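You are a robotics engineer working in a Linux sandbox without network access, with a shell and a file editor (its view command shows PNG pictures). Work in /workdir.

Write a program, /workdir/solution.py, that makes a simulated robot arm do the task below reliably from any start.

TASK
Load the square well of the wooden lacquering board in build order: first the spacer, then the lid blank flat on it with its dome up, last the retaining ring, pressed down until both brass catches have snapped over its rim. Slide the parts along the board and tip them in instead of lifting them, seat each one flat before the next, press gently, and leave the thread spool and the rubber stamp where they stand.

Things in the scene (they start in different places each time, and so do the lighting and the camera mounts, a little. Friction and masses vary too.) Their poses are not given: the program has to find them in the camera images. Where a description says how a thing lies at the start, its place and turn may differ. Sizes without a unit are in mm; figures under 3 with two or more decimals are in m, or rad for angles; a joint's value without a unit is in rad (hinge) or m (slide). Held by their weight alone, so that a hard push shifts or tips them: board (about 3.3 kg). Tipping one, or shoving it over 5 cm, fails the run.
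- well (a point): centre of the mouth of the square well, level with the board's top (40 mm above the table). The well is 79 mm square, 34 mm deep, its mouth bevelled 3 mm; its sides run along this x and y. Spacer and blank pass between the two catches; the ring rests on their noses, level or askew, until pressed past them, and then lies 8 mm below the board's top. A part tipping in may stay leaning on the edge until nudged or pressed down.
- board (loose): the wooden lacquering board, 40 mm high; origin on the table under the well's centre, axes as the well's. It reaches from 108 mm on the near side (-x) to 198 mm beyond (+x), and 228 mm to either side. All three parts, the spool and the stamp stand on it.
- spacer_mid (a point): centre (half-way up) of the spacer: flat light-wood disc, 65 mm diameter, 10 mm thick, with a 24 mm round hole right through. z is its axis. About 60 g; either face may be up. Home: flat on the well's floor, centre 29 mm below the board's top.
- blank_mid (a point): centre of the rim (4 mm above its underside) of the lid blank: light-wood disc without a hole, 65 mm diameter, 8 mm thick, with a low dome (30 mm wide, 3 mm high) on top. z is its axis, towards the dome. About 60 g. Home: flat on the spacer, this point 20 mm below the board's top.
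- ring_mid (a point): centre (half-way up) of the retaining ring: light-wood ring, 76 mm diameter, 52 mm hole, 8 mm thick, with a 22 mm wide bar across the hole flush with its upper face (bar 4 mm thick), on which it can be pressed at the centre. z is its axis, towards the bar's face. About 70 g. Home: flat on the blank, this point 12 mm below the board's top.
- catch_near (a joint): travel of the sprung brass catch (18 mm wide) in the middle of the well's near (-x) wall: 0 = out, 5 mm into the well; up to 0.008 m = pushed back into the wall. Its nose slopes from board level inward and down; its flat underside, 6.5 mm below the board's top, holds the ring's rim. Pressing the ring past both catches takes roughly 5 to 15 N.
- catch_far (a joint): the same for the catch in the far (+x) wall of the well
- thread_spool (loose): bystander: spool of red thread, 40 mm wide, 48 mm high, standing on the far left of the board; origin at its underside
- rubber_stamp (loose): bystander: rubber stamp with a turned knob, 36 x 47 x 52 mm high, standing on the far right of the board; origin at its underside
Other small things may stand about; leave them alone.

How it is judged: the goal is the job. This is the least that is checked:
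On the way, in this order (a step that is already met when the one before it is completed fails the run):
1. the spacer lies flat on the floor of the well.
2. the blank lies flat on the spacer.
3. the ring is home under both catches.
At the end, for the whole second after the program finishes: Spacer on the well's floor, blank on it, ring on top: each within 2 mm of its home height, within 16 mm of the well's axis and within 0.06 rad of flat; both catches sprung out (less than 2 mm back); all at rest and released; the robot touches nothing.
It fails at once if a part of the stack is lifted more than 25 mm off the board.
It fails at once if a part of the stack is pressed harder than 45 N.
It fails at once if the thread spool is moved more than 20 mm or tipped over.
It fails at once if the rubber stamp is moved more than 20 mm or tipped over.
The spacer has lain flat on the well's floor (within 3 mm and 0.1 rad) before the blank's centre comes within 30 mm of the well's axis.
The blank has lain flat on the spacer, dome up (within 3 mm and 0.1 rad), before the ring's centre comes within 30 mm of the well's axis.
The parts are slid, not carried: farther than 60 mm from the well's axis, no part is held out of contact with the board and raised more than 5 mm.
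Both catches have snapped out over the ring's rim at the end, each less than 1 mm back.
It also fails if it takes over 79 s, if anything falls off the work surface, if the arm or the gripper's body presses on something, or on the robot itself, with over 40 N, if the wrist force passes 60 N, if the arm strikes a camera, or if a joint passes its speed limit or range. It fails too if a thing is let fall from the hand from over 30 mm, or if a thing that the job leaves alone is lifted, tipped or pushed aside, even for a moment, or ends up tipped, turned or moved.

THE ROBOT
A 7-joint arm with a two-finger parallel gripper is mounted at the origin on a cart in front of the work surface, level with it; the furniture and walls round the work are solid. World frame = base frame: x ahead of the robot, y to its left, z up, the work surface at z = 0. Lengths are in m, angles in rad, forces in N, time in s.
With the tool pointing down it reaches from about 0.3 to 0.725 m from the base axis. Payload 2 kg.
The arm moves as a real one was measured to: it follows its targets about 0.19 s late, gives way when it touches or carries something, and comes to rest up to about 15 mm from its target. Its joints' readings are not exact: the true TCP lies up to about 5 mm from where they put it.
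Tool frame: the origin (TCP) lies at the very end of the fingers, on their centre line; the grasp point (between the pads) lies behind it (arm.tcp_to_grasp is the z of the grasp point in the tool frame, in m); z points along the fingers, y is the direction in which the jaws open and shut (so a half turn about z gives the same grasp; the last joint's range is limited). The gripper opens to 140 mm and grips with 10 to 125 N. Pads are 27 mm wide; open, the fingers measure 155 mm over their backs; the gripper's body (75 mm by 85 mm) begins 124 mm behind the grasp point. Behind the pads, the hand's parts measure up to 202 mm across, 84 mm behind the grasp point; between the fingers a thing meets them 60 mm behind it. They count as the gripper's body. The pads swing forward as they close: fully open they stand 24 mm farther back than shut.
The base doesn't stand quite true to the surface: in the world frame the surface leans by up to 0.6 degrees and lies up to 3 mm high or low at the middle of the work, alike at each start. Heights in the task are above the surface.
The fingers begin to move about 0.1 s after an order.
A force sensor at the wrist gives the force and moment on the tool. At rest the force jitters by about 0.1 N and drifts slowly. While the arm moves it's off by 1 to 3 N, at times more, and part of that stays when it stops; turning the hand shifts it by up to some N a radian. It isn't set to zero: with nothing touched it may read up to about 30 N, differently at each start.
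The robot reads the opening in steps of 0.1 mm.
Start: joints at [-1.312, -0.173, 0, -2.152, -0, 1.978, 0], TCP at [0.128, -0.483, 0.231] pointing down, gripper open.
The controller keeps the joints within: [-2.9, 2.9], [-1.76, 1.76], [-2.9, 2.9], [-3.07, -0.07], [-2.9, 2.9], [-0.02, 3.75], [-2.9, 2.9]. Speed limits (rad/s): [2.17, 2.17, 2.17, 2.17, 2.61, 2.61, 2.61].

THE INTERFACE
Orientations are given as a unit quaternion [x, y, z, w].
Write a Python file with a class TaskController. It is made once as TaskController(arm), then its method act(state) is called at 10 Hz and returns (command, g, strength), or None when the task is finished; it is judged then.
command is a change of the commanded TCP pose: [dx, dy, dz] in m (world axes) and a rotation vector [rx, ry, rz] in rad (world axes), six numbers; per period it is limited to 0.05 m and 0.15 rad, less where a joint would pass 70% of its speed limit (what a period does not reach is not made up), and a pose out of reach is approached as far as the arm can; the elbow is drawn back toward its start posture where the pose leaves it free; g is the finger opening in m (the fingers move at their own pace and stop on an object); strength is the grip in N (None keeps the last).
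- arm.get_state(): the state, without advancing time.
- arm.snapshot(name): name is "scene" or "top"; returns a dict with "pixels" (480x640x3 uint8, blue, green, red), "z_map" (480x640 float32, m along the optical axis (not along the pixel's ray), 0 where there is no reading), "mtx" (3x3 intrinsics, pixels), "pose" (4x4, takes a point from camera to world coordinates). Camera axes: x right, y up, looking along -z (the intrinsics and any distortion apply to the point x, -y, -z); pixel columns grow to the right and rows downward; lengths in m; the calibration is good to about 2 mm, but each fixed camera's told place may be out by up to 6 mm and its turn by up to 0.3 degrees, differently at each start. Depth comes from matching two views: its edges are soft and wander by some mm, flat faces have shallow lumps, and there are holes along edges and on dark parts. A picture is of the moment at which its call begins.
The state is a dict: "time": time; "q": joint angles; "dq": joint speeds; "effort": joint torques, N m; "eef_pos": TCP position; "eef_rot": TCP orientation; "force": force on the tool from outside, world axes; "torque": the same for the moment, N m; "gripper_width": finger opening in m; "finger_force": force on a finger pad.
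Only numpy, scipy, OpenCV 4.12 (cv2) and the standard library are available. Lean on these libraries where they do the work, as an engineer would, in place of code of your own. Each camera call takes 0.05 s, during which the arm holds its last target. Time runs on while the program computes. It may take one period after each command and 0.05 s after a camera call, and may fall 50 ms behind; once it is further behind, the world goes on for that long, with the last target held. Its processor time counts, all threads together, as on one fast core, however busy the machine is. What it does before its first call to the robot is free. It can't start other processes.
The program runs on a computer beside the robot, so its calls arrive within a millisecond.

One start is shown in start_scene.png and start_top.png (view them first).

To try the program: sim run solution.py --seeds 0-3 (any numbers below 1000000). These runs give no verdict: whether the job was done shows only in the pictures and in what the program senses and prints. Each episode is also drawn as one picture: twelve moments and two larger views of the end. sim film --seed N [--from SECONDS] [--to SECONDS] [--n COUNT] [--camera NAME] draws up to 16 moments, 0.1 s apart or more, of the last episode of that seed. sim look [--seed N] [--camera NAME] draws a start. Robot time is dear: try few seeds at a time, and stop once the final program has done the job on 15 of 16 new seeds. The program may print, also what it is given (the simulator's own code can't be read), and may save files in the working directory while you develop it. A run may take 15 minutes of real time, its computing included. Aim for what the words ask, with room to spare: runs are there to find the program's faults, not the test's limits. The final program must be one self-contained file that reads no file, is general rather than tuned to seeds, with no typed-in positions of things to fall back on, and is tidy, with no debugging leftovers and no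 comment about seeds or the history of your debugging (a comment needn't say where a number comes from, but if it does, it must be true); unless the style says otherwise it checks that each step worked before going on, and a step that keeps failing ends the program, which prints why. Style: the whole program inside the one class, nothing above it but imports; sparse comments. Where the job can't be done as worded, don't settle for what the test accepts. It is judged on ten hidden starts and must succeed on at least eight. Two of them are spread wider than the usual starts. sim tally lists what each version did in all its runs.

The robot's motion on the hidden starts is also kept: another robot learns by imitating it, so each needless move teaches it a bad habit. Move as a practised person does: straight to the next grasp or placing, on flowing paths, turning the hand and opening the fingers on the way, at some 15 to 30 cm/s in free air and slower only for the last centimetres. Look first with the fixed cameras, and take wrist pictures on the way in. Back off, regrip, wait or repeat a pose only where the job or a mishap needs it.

View /workdir/start_scene.png

View /workdir/start_top.png

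```bash
cd /workdir; ls -la; sim --help; sim run --help; sim film --help; sim look --help; nproc; python3 -V
```

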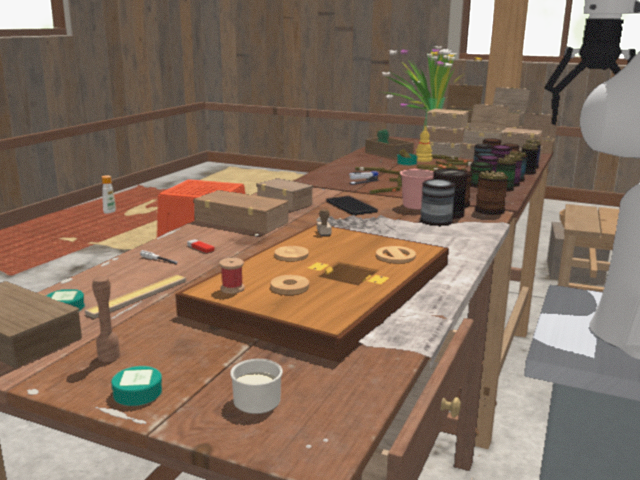

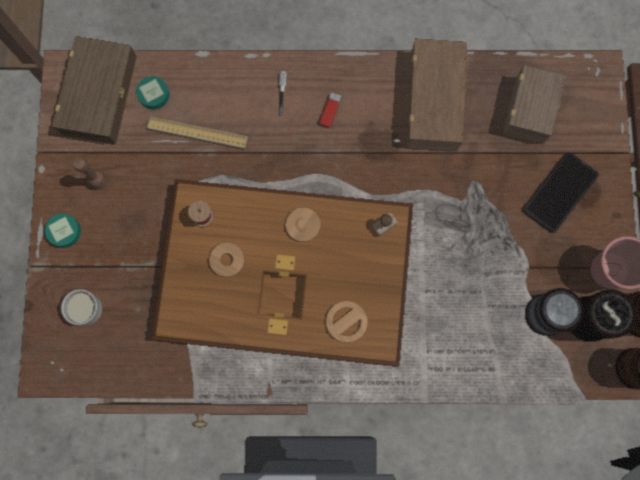

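```text
total 948
drwxr-xr-x  3 agent agent   4096 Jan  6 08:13 .
drwxr-xr-x 23 root  root    4096 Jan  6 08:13 ..
drwxr-xr-x  2 agent agent   4096 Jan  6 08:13 pics
-rw-r--r--  1 agent agent 515944 Jan  1  1970 start_scene.png
-rw-r--r--  1 agent agent 440875 Jan  1  1970 start_top.png
usage: sim [-h] {run,look,film,tally} ...

positional arguments:
  {run,look,film,tally}

options:
  -h, --help            show this help message and exit
usage: sim run [-h] [--seeds SEEDS] [--film] program

positional arguments:
  program

options:
  -h, --help     show this help message and exit
  --seeds SEEDS
  --film
usage: sim film [-h] [--seed SEED] [--from START] [--to STOP] [--n N]
                [--camera CAMERA]

options:
  -h, --help       show this help message and exit
  --seed SEED
  --from START
  --to STOP
  --n N
  --camera CAMERA
usage: sim look [-h] [--seed SEED] [--camera CAMERA]

options:
  -h, --help       show this help message and exit
  --seed SEED
  --camera CAMERA
4
Python 3.13.15
```

```bash
cd /workdir; mkdir -p data; cat > cap.py <<'E'
import numpy as np, pickle, os, time
class TaskController:
    def __init__(s, arm):
        s.arm=arm
        d={'top':arm.snapshot('top'),'scene':arm.snapshot('scene'),'top2':arm.snapshot('top'),'state':arm.get_state()}
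        print([a for a in dir(arm) if not a.startswith('_')], arm.tcp_to_grasp)
        print(d['state']); print(d['top']['pose'],d['top']['mtx'],d['scene']['pose'],d['scene']['mtx'], d['top'].keys())
        n=len(os.listdir('/workdir/data'))
        pickle.dump(d,open('/workdir/data/s%02d.pkl'%n,'wb'))
    def act(s,state): return None
E
sim run cap.py --seeds 0-7; ls data pics; sim tally
```

```text
seed 0: ran (1.45 s)
  peaks (forces smoothed over 0.04 s; joint_speed as a share of its limit): {'wrist_N': 0.06, 'joint_speed': 0.0}
  printed:
    ['PlanningError', 'get_state', 'snapshot', 'tcp_to_grasp'] -0.0188
    {'time': 0.15, 'q': array([-1.31200041e+00, -1.74258118e-01,  1.13794815e-03, -2.15082543e+00,
           -5.68651766e-07,  1.97861166e+00, -4.74951175e-07]), 'dq': array([ 1.18654487e-03,  1.74423129e-03, -1.40513229e-03,  1.31626075e-03,
            3.78189322e-03,  1.75425093e-03,  4.82979829e-05]), 'effort': array([ -0.13506852, -25.48227127,  -0.37689928,  23.61857058,
             0.61239525,   2.47595421,  -0.08865424]), 'eef_pos': array([ 0.12862552, -0.48375585,  0.23205814]), 'eef_rot': array([ 7.92779771e-01, -6.09507326e-01,  7.50027879e-04,  7.01400988e-04]), 'force': array([ 2.36320462,  4.57244811, -7.57229234]), 'torque': array([ 0.16058777, -0.01567336,  0.04175057]), 'finger_force': 0.0, 'gripper_width': 0.139956}
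    [[ 0.00255385  0.98047785 -0.19661299  0.3256474 ]
     [-0.99992085  0.00492607  0.0115773   0.00770364]
     [ 0.01231981  0.19656786  0.98041282  1.34742669]
     [ 0.          0.          0.          1.        ]] [[722.18182554   0.         312.23356949]
     [  0.         722.18182554 248.47816428]
     [  0.           0.           1.        ]] [[-0.91557151  0.10972967 -0.3868956   0.06654615]
     [-0.40153988 -0.30263422  0.86439473  1.04146756]
     [-0.0222381   0.94676921  0.32114411  0.45396882]
     [ 0.          0.          0.          1.        ]] [[654.53218962   0.         321.76882376]
     [  0.         654.53218962 245.66629928]
     [  0.           0.           1.        ]] dict_keys(['pixels', 'z_map', 'mtx', 'pose'])
seed 1: ran (1.45 s)
  peaks (forces smoothed over 0.04 s; joint_speed as a share of its limit): {'wrist_N': 0.06, 'joint_speed': 0.0}
  printed:
    ['PlanningError', 'get_state', 'snapshot', 'tcp_to_grasp'] -0.0188
    {'time': 0.15, 'q': array([-1.31199929e+00, -1.74258571e-01,  1.13698637e-03, -2.15082036e+00,
           -1.10603269e-06,  1.97861156e+00, -1.72929856e-06]), 'dq': array([-0.00207374,  0.00088478, -0.00172953, -0.00274907, -0.00112751,
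           -0.00016733,  0.00057161]), 'effort': array([ -0.18159851, -25.48115052,  -0.35874532,  23.63913886,
             0.62973177,   2.49097874,  -0.06199385]), 'eef_pos': array([ 0.12862603, -0.48375797,  0.23206077]), 'eef_rot': array([ 7.92780268e-01, -6.09506675e-01,  7.52081269e-04,  7.03186800e-04]), 'force': array([ 0.69517018, -4.28432193, -1.91816039]), 'torque': array([ 0.012196  , -0.00913088,  0.00581856]), 'finger_force': 0.0, 'gripper_width': 0.139956}
    [[-0.01906809  0.98482183 -0.17251777  0.32543576]
     [-0.99972953 -0.01648265  0.01640679 -0.00303083]
     [ 0.01331421  0.17278395  0.98486976  1.3430484 ]
     [ 0.          0.          0.          1.        ]] [[722.18182554   0.         312.23356949]
     [  0.         722.18182554 248.47816428]
     [  0.           0.           1.        ]] [[-0.90159789  0.13925321 -0.40954827  0.08271014]
     [-0.43256718 -0.2959744   0.85163654  1.05987814]
     [-0.00262268  0.94499085  0.32708626  0.45650008]
     [ 0.          0.          0.          1.        ]] [[654.53218962   0.         321.76882376]
     [  0.         654.53218962 245.66629928]
     [  0.           0.           1.        ]] dict_keys(['pixels', 'z_map', 'mtx', 'pose'])
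seed 2: ran (1.45 s)
  peaks (forces smoothed over 0.04 s; joint_speed as a share of its limit): {'wrist_N': 0.06, 'joint_speed': 0.0}
  printed:
    ['PlanningError', 'get_state', 'snapshot', 'tcp_to_grasp'] -0.0188
    {'time': 0.15, 'q': array([-1.31199720e+00, -1.74257487e-01,  1.13957085e-03, -2.15082546e+00,
           -3.94805962e-06,  1.97860757e+00, -8.23627115e-07]), 'dq': array([ 0.00182727, -0.00098207,  0.00244134, -0.00085562, -0.00058185,
            0.0035191 ,  0.00318202]), 'effort': array([ -0.13764105, -25.51509846,  -0.37627371,  23.61468788,
             0.67376882,   2.47016855,  -0.05560137]), 'eef_pos': array([ 0.12862649, -0.48375403,  0.23205745]), 'eef_rot': array([ 7.92781751e-01, -6.09504754e-01,  7.47115663e-04,  7.01293568e-04]), 'force': array([-0.25712729, -1.62368031, -6.45829454]), 'torque': array([ 0.03980916, -0.10520115,  0.01403826]), 'finger_force': 0.0, 'gripper_width': 0.139956}
    [[-0.02894802  0.98100093 -0.19183116  0.31162859]
     [-0.99957983 -0.0281272   0.00700118 -0.01026941]
     [ 0.00147249  0.19195323  0.98140297  1.37195276]
     [ 0.          0.          0.          1.        ]] [[722.18182554   0.         312.23356949]
     [  0.         722.18182554 248.47816428]
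     [  0.           0.           1.        ]] [[-0.90541294  0.14421045 -0.39928782  0.06185768]
     [-0.42450718 -0.29737575  0.85519665  1.04125261]
     [ 0.00458978  0.94380666  0.33046622  0.46255073]
     [ 0.          0.          0.          1.        ]] [[654.53218962   0.         321.76882376]
     [  0.         654.53218962 245.66629928]
     [  0.           0.           1.        ]] dict_keys(['pixels', 'z_map', 'mtx', 'pose'])
seed 3: ran (1.45 s)
  peaks (forces smoothed over 0.04 s; joint_speed as a share of its limit): {'wrist_N': 0.06, 'joint_speed': 0.0}
  printed:
    ['PlanningError', 'get_state', 'snapshot', 'tcp_to_grasp'] -0.0188
    {'time': 0.15, 'q': array([-1.31200107e+00, -1.74256604e-01,  1.13894943e-03, -2.15082344e+00,
            1.57363512e-06,  1.97861149e+00, -2.18444628e-06]), 'dq': array([ 1.18109402e-03,  1.70475250e-03,  1.06680285e-03,  7.29997568e-05,
            1.00280625e-03,  2.84040164e-03, -2.13053152e-03]), 'effort': array([ -0.09673404, -25.46641907,  -0.32657857,  23.62473937,
             0.65902442,   2.44747613,  -0.07983928]), 'eef_pos': array([ 0.12862642, -0.48375627,  0.23205831]), 'eef_rot': array([ 7.92780133e-01, -6.09506855e-01,  7.50699105e-04,  7.00785485e-04]), 'force': array([ 2.11798214, -0.03241904,  0.18980541]), 'torque': array([-0.00501453, -0.04172744,  0.02586699]), 'finger_force': 0.0, 'gripper_width': 0.139956}
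    [[-0.01231406  0.98368462 -0.17947961  0.32689276]
     [-0.99991238 -0.01124207  0.0069887  -0.01074562]
     [ 0.00485695  0.17954995  0.98373687  1.3669159 ]
     [ 0.          0.          0.          1.        ]] [[722.18182554   0.         312.23356949]
     [  0.         722.18182554 248.47816428]
     [  0.           0.           1.        ]] [[-0.90196657  0.15794616 -0.40188221  0.07139911]
     [-0.43119763 -0.28007563  0.85768657  1.05297051]
     [ 0.02291089  0.94689527  0.32072487  0.46672507]
     [ 0.          0.          0.          1.        ]] [[654.53218962   0.         321.76882376]
     [  0.         654.53218962 245.66629928]
     [  0.           0.           1.        ]] dict_keys(['pixels', 'z_map', 'mtx', 'pose'])
seed 4: ran (1.45 s)
  peaks (forces smoothed over 0.04 s; joint_speed as a share of its limit): {'wrist_N': 0.06, 'joint_speed': 0.0}
  printed:
    ['PlanningError', 'get_state', 'snapshot', 'tcp_to_grasp'] -0.0188
    {'time': 0.15, 'q': array([-1.31199842e+00, -1.74257384e-01,  1.13607778e-03, -2.15082363e+00,
           -3.52163204e-07,  1.97860956e+00,  1.70176194e-06]), 'dq': array([-0.00226535,  0.0014272 , -0.00063709, -0.00086866,  0.00033427,
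           -0.00212002,  0.00092889]), 'effort': array([ -0.15282039, -25.45157267,  -0.39374964,  23.58733878,
             0.63236268,   2.46434456,  -0.04988015]), 'eef_pos': array([ 0.12862567, -0.48375577,  0.23205844]), 'eef_rot': array([ 7.92779125e-01, -6.09508167e-01,  7.49778093e-04,  7.00877017e-04]), 'force': array([-5.22277046, -0.53645299, -1.45417272]), 'torque': array([-0.03237088,  0.15255197,  0.03919881]), 'finger_force': 0.0, 'gripper_width': 0.139956}
    [[-0.03246814  0.97960873 -0.19827394  0.32763511]
     [-0.99939212 -0.02930009  0.01889193 -0.00485767]
     [ 0.01269726  0.1987668   0.97996456  1.33967007]
     [ 0.          0.          0.          1.        ]] [[722.18182554   0.         312.23356949]
     [  0.         722.18182554 248.47816428]
     [  0.           0.           1.        ]] [[-0.90527253  0.15091397 -0.39712292  0.077856  ]
     [-0.4247276  -0.3008506   0.85387082  1.06389325]
     [ 0.00938636  0.94165487  0.33644912  0.47810312]
     [ 0.          0.          0.          1.        ]] [[654.53218962   0.         321.76882376]
     [  0.         654.53218962 245.66629928]
     [  0.           0.           1.        ]] dict_keys(['pixels', 'z_map', 'mtx', 'pose'])
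seed 5: ran (1.45 s)
  peaks (forces smoothed over 0.04 s; joint_speed as a share of its limit): {'wrist_N': 0.06, 'joint_speed': 0.0}
  printed:
    ['PlanningError', 'get_state', 'snapshot', 'tcp_to_grasp'] -0.0188
    {'time': 0.15, 'q': array([-1.31199922e+00, -1.74258762e-01,  1.13862540e-03, -2.15082272e+00,
           -2.05712828e-06,  1.97861105e+00,  1.21681900e-07]), 'dq': array([ 0.0019428 ,  0.00373374, -0.00230413, -0.00105253,  0.00056824,
           -0.00091863, -0.00151332]), 'effort': array([-1.15264277e-01, -2.54866864e+01, -3.93810487e-01,  2.36122187e+01,
            6.27071880e-01,  2.48087809e+00, -2.28693722e-02]), 'eef_pos': array([ 0.12862625, -0.4837567 ,  0.2320597 ]), 'eef_rot': array([ 7.92780332e-01, -6.09506594e-01,  7.50666170e-04,  7.02826813e-04]), 'force': array([ 0.9333634 , -5.43901006, -0.96433953]), 'torque': array([-0.34252154, -0.04175266, -0.17193961]), 'finger_force': 0.0, 'gripper_width': 0.139956}
    [[-0.03783703  0.97832223 -0.2036025   0.30197218]
     [-0.99926324 -0.03573172  0.01400776 -0.00437641]
     [ 0.00642903  0.2039825   0.97895342  1.36960483]
     [ 0.          0.          0.          1.        ]] [[722.18182554   0.         312.23356949]
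     [  0.         722.18182554 248.47816428]
     [  0.           0.           1.        ]] [[-0.90041562  0.12165933 -0.41767297  0.07344578]
     [-0.43491513 -0.27386939  0.85781373  1.06913862]
     [-0.0100268   0.95404118  0.29950776  0.45498079]
     [ 0.          0.          0.          1.        ]] [[654.53218962   0.         321.76882376]
     [  0.         654.53218962 245.66629928]
     [  0.           0.           1.        ]] dict_keys(['pixels', 'z_map', 'mtx', 'pose'])
seed 6: ran (1.45 s)
  peaks (forces smoothed over 0.04 s; joint_speed as a share of its limit): {'wrist_N': 0.06, 'joint_speed': 0.0}
  printed:
    ['PlanningError', 'get_state', 'snapshot', 'tcp_to_grasp'] -0.0188
    {'time': 0.15, 'q': array([-1.31200115e+00, -1.74259969e-01,  1.14115621e-03, -2.15082375e+00,
            2.64259156e-06,  1.97861089e+00, -7.40482753e-07]), 'dq': array([-0.00268443,  0.00121015,  0.00021387, -0.00119435, -0.00079699,
            0.00905325,  0.00213511]), 'effort': array([ -0.15290818, -25.49220687,  -0.32066096,  23.60535073,
             0.62557127,   2.45957869,  -0.03023055]), 'eef_pos': array([ 0.12862769, -0.48375593,  0.2320598 ]), 'eef_rot': array([ 7.92780200e-01, -6.09506766e-01,  7.51854056e-04,  7.01295683e-04]), 'force': array([-2.27450634,  5.98235035,  0.58788942]), 'torque': array([ 0.20451284,  0.09865558, -0.14977046]), 'finger_force': 0.0, 'gripper_width': 0.139956}
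    [[ 0.02354339  0.98188335 -0.18801807  0.30974949]
     [-0.99967892  0.02488472  0.00477648 -0.02309015]
     [ 0.00936872  0.18784525  0.98215395  1.37070958]
     [ 0.          0.          0.          1.        ]] [[722.18182554   0.         312.23356949]
     [  0.         722.18182554 248.47816428]
     [  0.           0.           1.        ]] [[-0.90991916  0.11564799 -0.39833738  0.08420334]
     [-0.41428312 -0.30064852  0.8590576   1.06959006]
     [-0.02041126  0.94669742  0.32147686  0.47908934]
     [ 0.          0.          0.          1.        ]] [[654.53218962   0.         321.76882376]
     [  0.         654.53218962 245.66629928]
     [  0.           0.           1.        ]] dict_keys(['pixels', 'z_map', 'mtx', 'pose'])
seed 7: ran (1.45 s)
  peaks (forces smoothed over 0.04 s; joint_speed as a share of its limit): {'wrist_N': 0.06, 'joint_speed': 0.0}
  printed:
    ['PlanningError', 'get_state', 'snapshot', 'tcp_to_grasp'] -0.0188
    {'time': 0.15, 'q': array([-1.31200119e+00, -1.74261162e-01,  1.13598919e-03, -2.15082161e+00,
            4.19649101e-07,  1.97861005e+00,  1.89155859e-07]), 'dq': array([ 0.00178318,  0.00169198, -0.00122702, -0.0014853 ,  0.00083665,
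            0.0007598 , -0.00121183]), 'effort': array([ -0.17446963, -25.47757921,  -0.38759139,  23.62405652,
             0.65497634,   2.49835143,  -0.03984856]), 'eef_pos': array([ 0.12862487, -0.48375744,  0.23206133]), 'eef_rot': array([ 7.92778621e-01, -6.09508818e-01,  7.52488737e-04,  7.02509769e-04]), 'force': array([ 1.25587402, -4.25737001,  0.31132207]), 'torque': array([-0.09238807, -0.04574089, -0.03616562]), 'finger_force': 0.0, 'gripper_width': 0.139956}
    [[-0.01561423  0.98347784 -0.18035389  0.32676482]
     [-0.99928108 -0.00911666  0.03679968  0.00586191]
     [ 0.03454745  0.18079883  0.98291315  1.339685  ]
     [ 0.          0.          0.          1.        ]] [[722.18182554   0.         312.23356949]
     [  0.         722.18182554 248.47816428]
     [  0.           0.           1.        ]] [[-0.90113582  0.1204566  -0.41646662  0.05262425]
     [-0.43342164 -0.27245991  0.85901762  1.04810528]
     [-0.00999612  0.95459719  0.29773188  0.45081852]
     [ 0.          0.          0.          1.        ]] [[654.53218962   0.         321.76882376]
     [  0.         654.53218962 245.66629928]
     [  0.           0.           1.        ]] dict_keys(['pixels', 'z_map', 'mtx', 'pose'])
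8 run
data:
s00.pkl
s01.pkl
s02.pkl
s03.pkl
s04.pkl
s05.pkl
s06.pkl
s07.pkl

pics:
version 1, cap.py: 8 runs, on seeds 0-7; peak wrist force 0 N, highest fall 0 mm, largest shift of a thing to be left alone 0 mm
The program as it stands hasn't run.
```

```bash
cd /workdir; cat > view.py <<'E'
import numpy as np, pickle, cv2, glob
ims=[];zs=[]
for f in sorted(glob.glob('data/s*.pkl')):
    d=pickle.load(open(f,'rb'));s=d['top']
    K=s['mtx'];T=s['pose']
    xs=np.arange(0.80,0.30,-0.001);ys=np.arange(.32,-.32,-0.001)
    X,Y=np.meshgrid(xs,ys,indexing='ij')
    P=np.stack([X,Y,X*0+.045],-1)
    c=(P-T[:3,3])@T[:3,:3]
    u=(K[0,0]*c[...,0]/-c[...,2]+K[0,2]).astype('f');v=(K[1,1]*-c[...,1]/-c[...,2]+K[1,2]).astype('f')
    ims.append(cv2.remap(s['pixels'],u,v,cv2.INTER_CUBIC))
    U,V=np.meshgrid(np.arange(640),np.arange(480));z=s['z_map']
    W=np.stack([(U-K[0,2])/K[0,0]*z,-(V-K[1,2])/K[1,1]*z,-z],-1)@T[:3,:3].T+T[:3,3]
    h=np.where(z>0,W[...,2],-1).astype('f')
    h=cv2.remap(h,u,v,cv2.INTER_NEAREST)
    zs.append(cv2.applyColorMap(np.clip((h+.01)/.08*255,0,255).astype('uint8'),cv2.COLORMAP_TURBO))
cv2.imwrite('pics/a.png',np.vstack([np.hstack(ims[i:i+3]+[ims[0]*0]*(3-len(ims[i:i+3]))) for i in (0,3,6)]))
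cv2.imwrite('pics/b.png',np.vstack([np.hstack(zs[i:i+2]) for i in (0,2)]))
E
python3 view.py; sim look --seed 0 --camera scene
```

View /workdir/pics/a.png

View /workdir/pics/b.png

```text
picture: /workdir/pics/look_1.png
```

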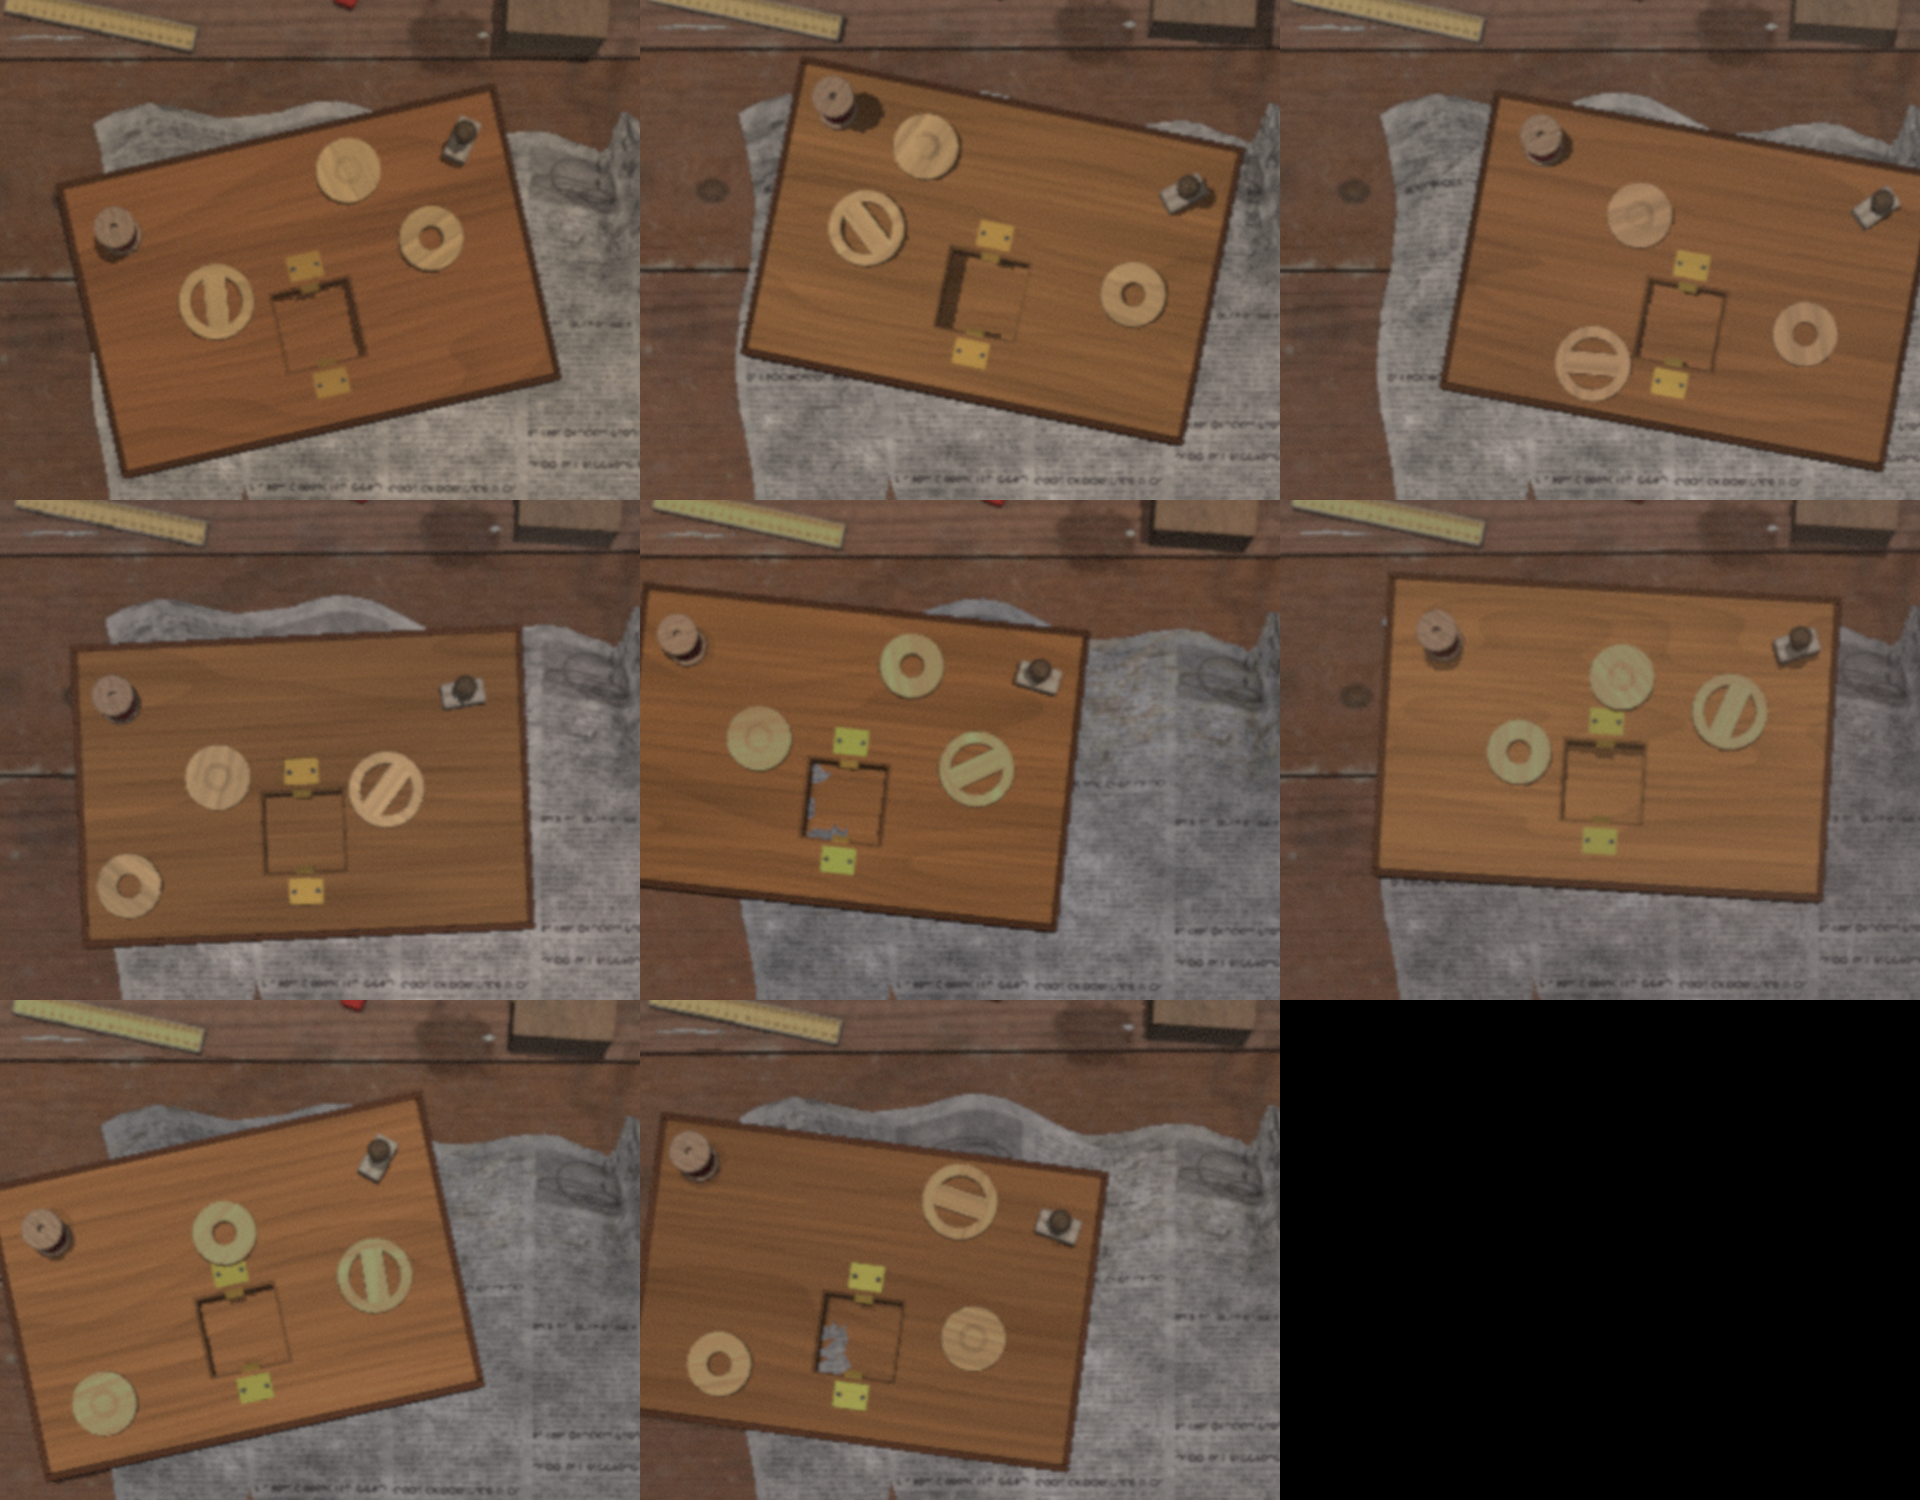

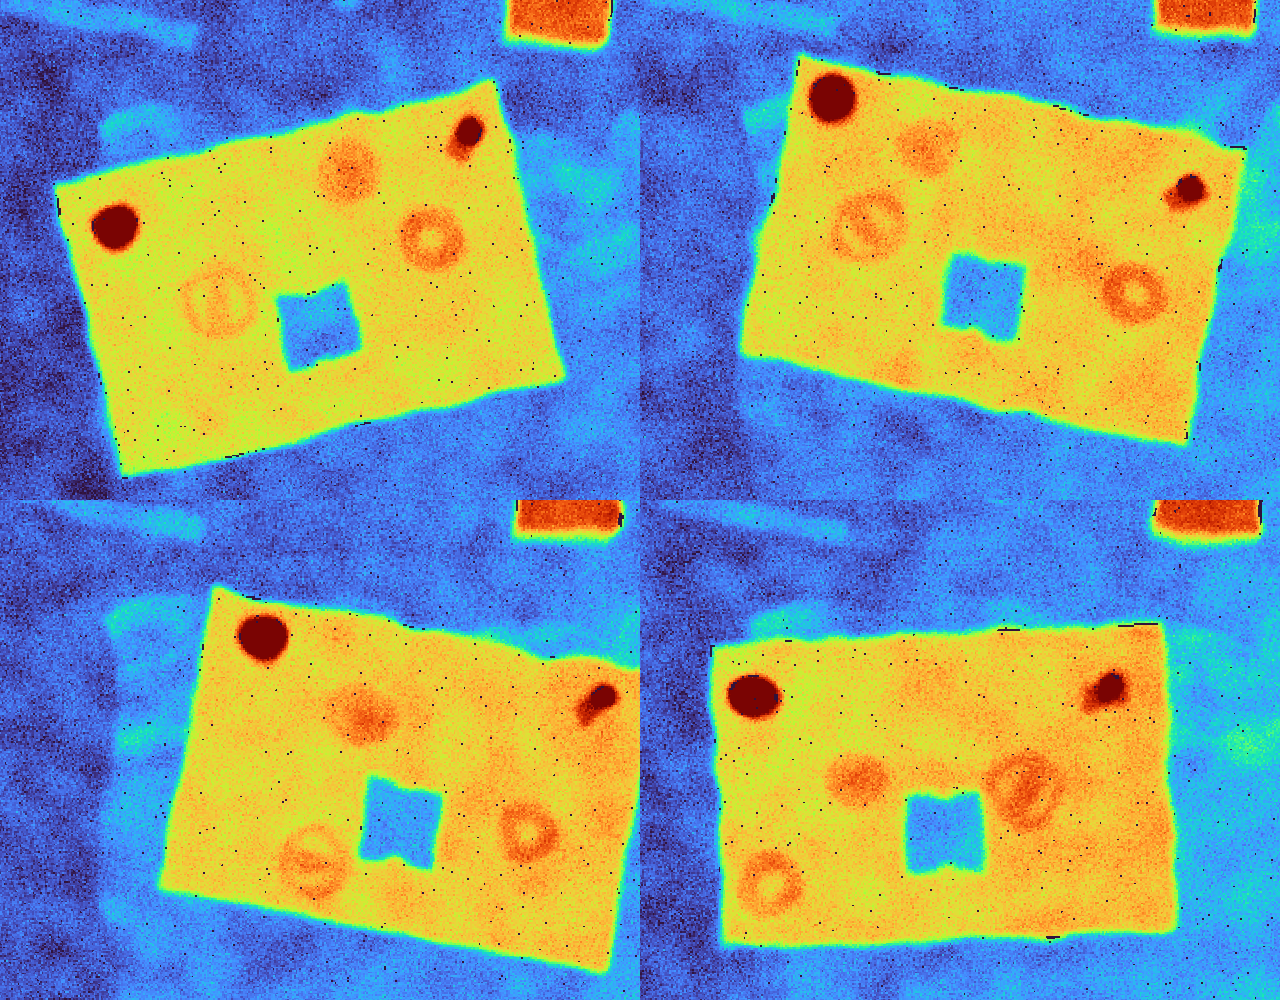

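```bash
cd /workdir; cat > view2.py <<'E'
import numpy as np, pickle, cv2, glob
ims=[];t=[]
for f in sorted(glob.glob('data/s*.pkl')):
    d=pickle.load(open(f,'rb'))
    ims.append(cv2.resize(d['scene']['pixels'][200:380,140:500],None,fx=2.6,fy=2.6,interpolation=cv2.INTER_CUBIC))
cv2.imwrite('pics/a.png',np.vstack([np.hstack(ims[i:i+2]) for i in (0,2,4,6)]))
d=pickle.load(open('data/s03.pkl','rb'))
cv2.imwrite('pics/b.png',cv2.resize(d['top']['pixels'][170:390,160:480],None,fx=5,fy=5,interpolation=cv2.INTER_CUBIC))
E
python3 view2.py; python3 -c "import matplotlib; print(matplotlib.__version__)"; python3 -c "import scipy;print(scipy.__version__)"
```

View /workdir/pics/a.png

View /workdir/pics/b.png

```text
1.16.1
Traceback (most recent call last):
  File "<string>", line 1, in <module>
    import matplotlib; print(matplotlib.__version__)
    ^^^^^^^^^^^^^^^^^
ModuleNotFoundError: No module named 'matplotlib'
```

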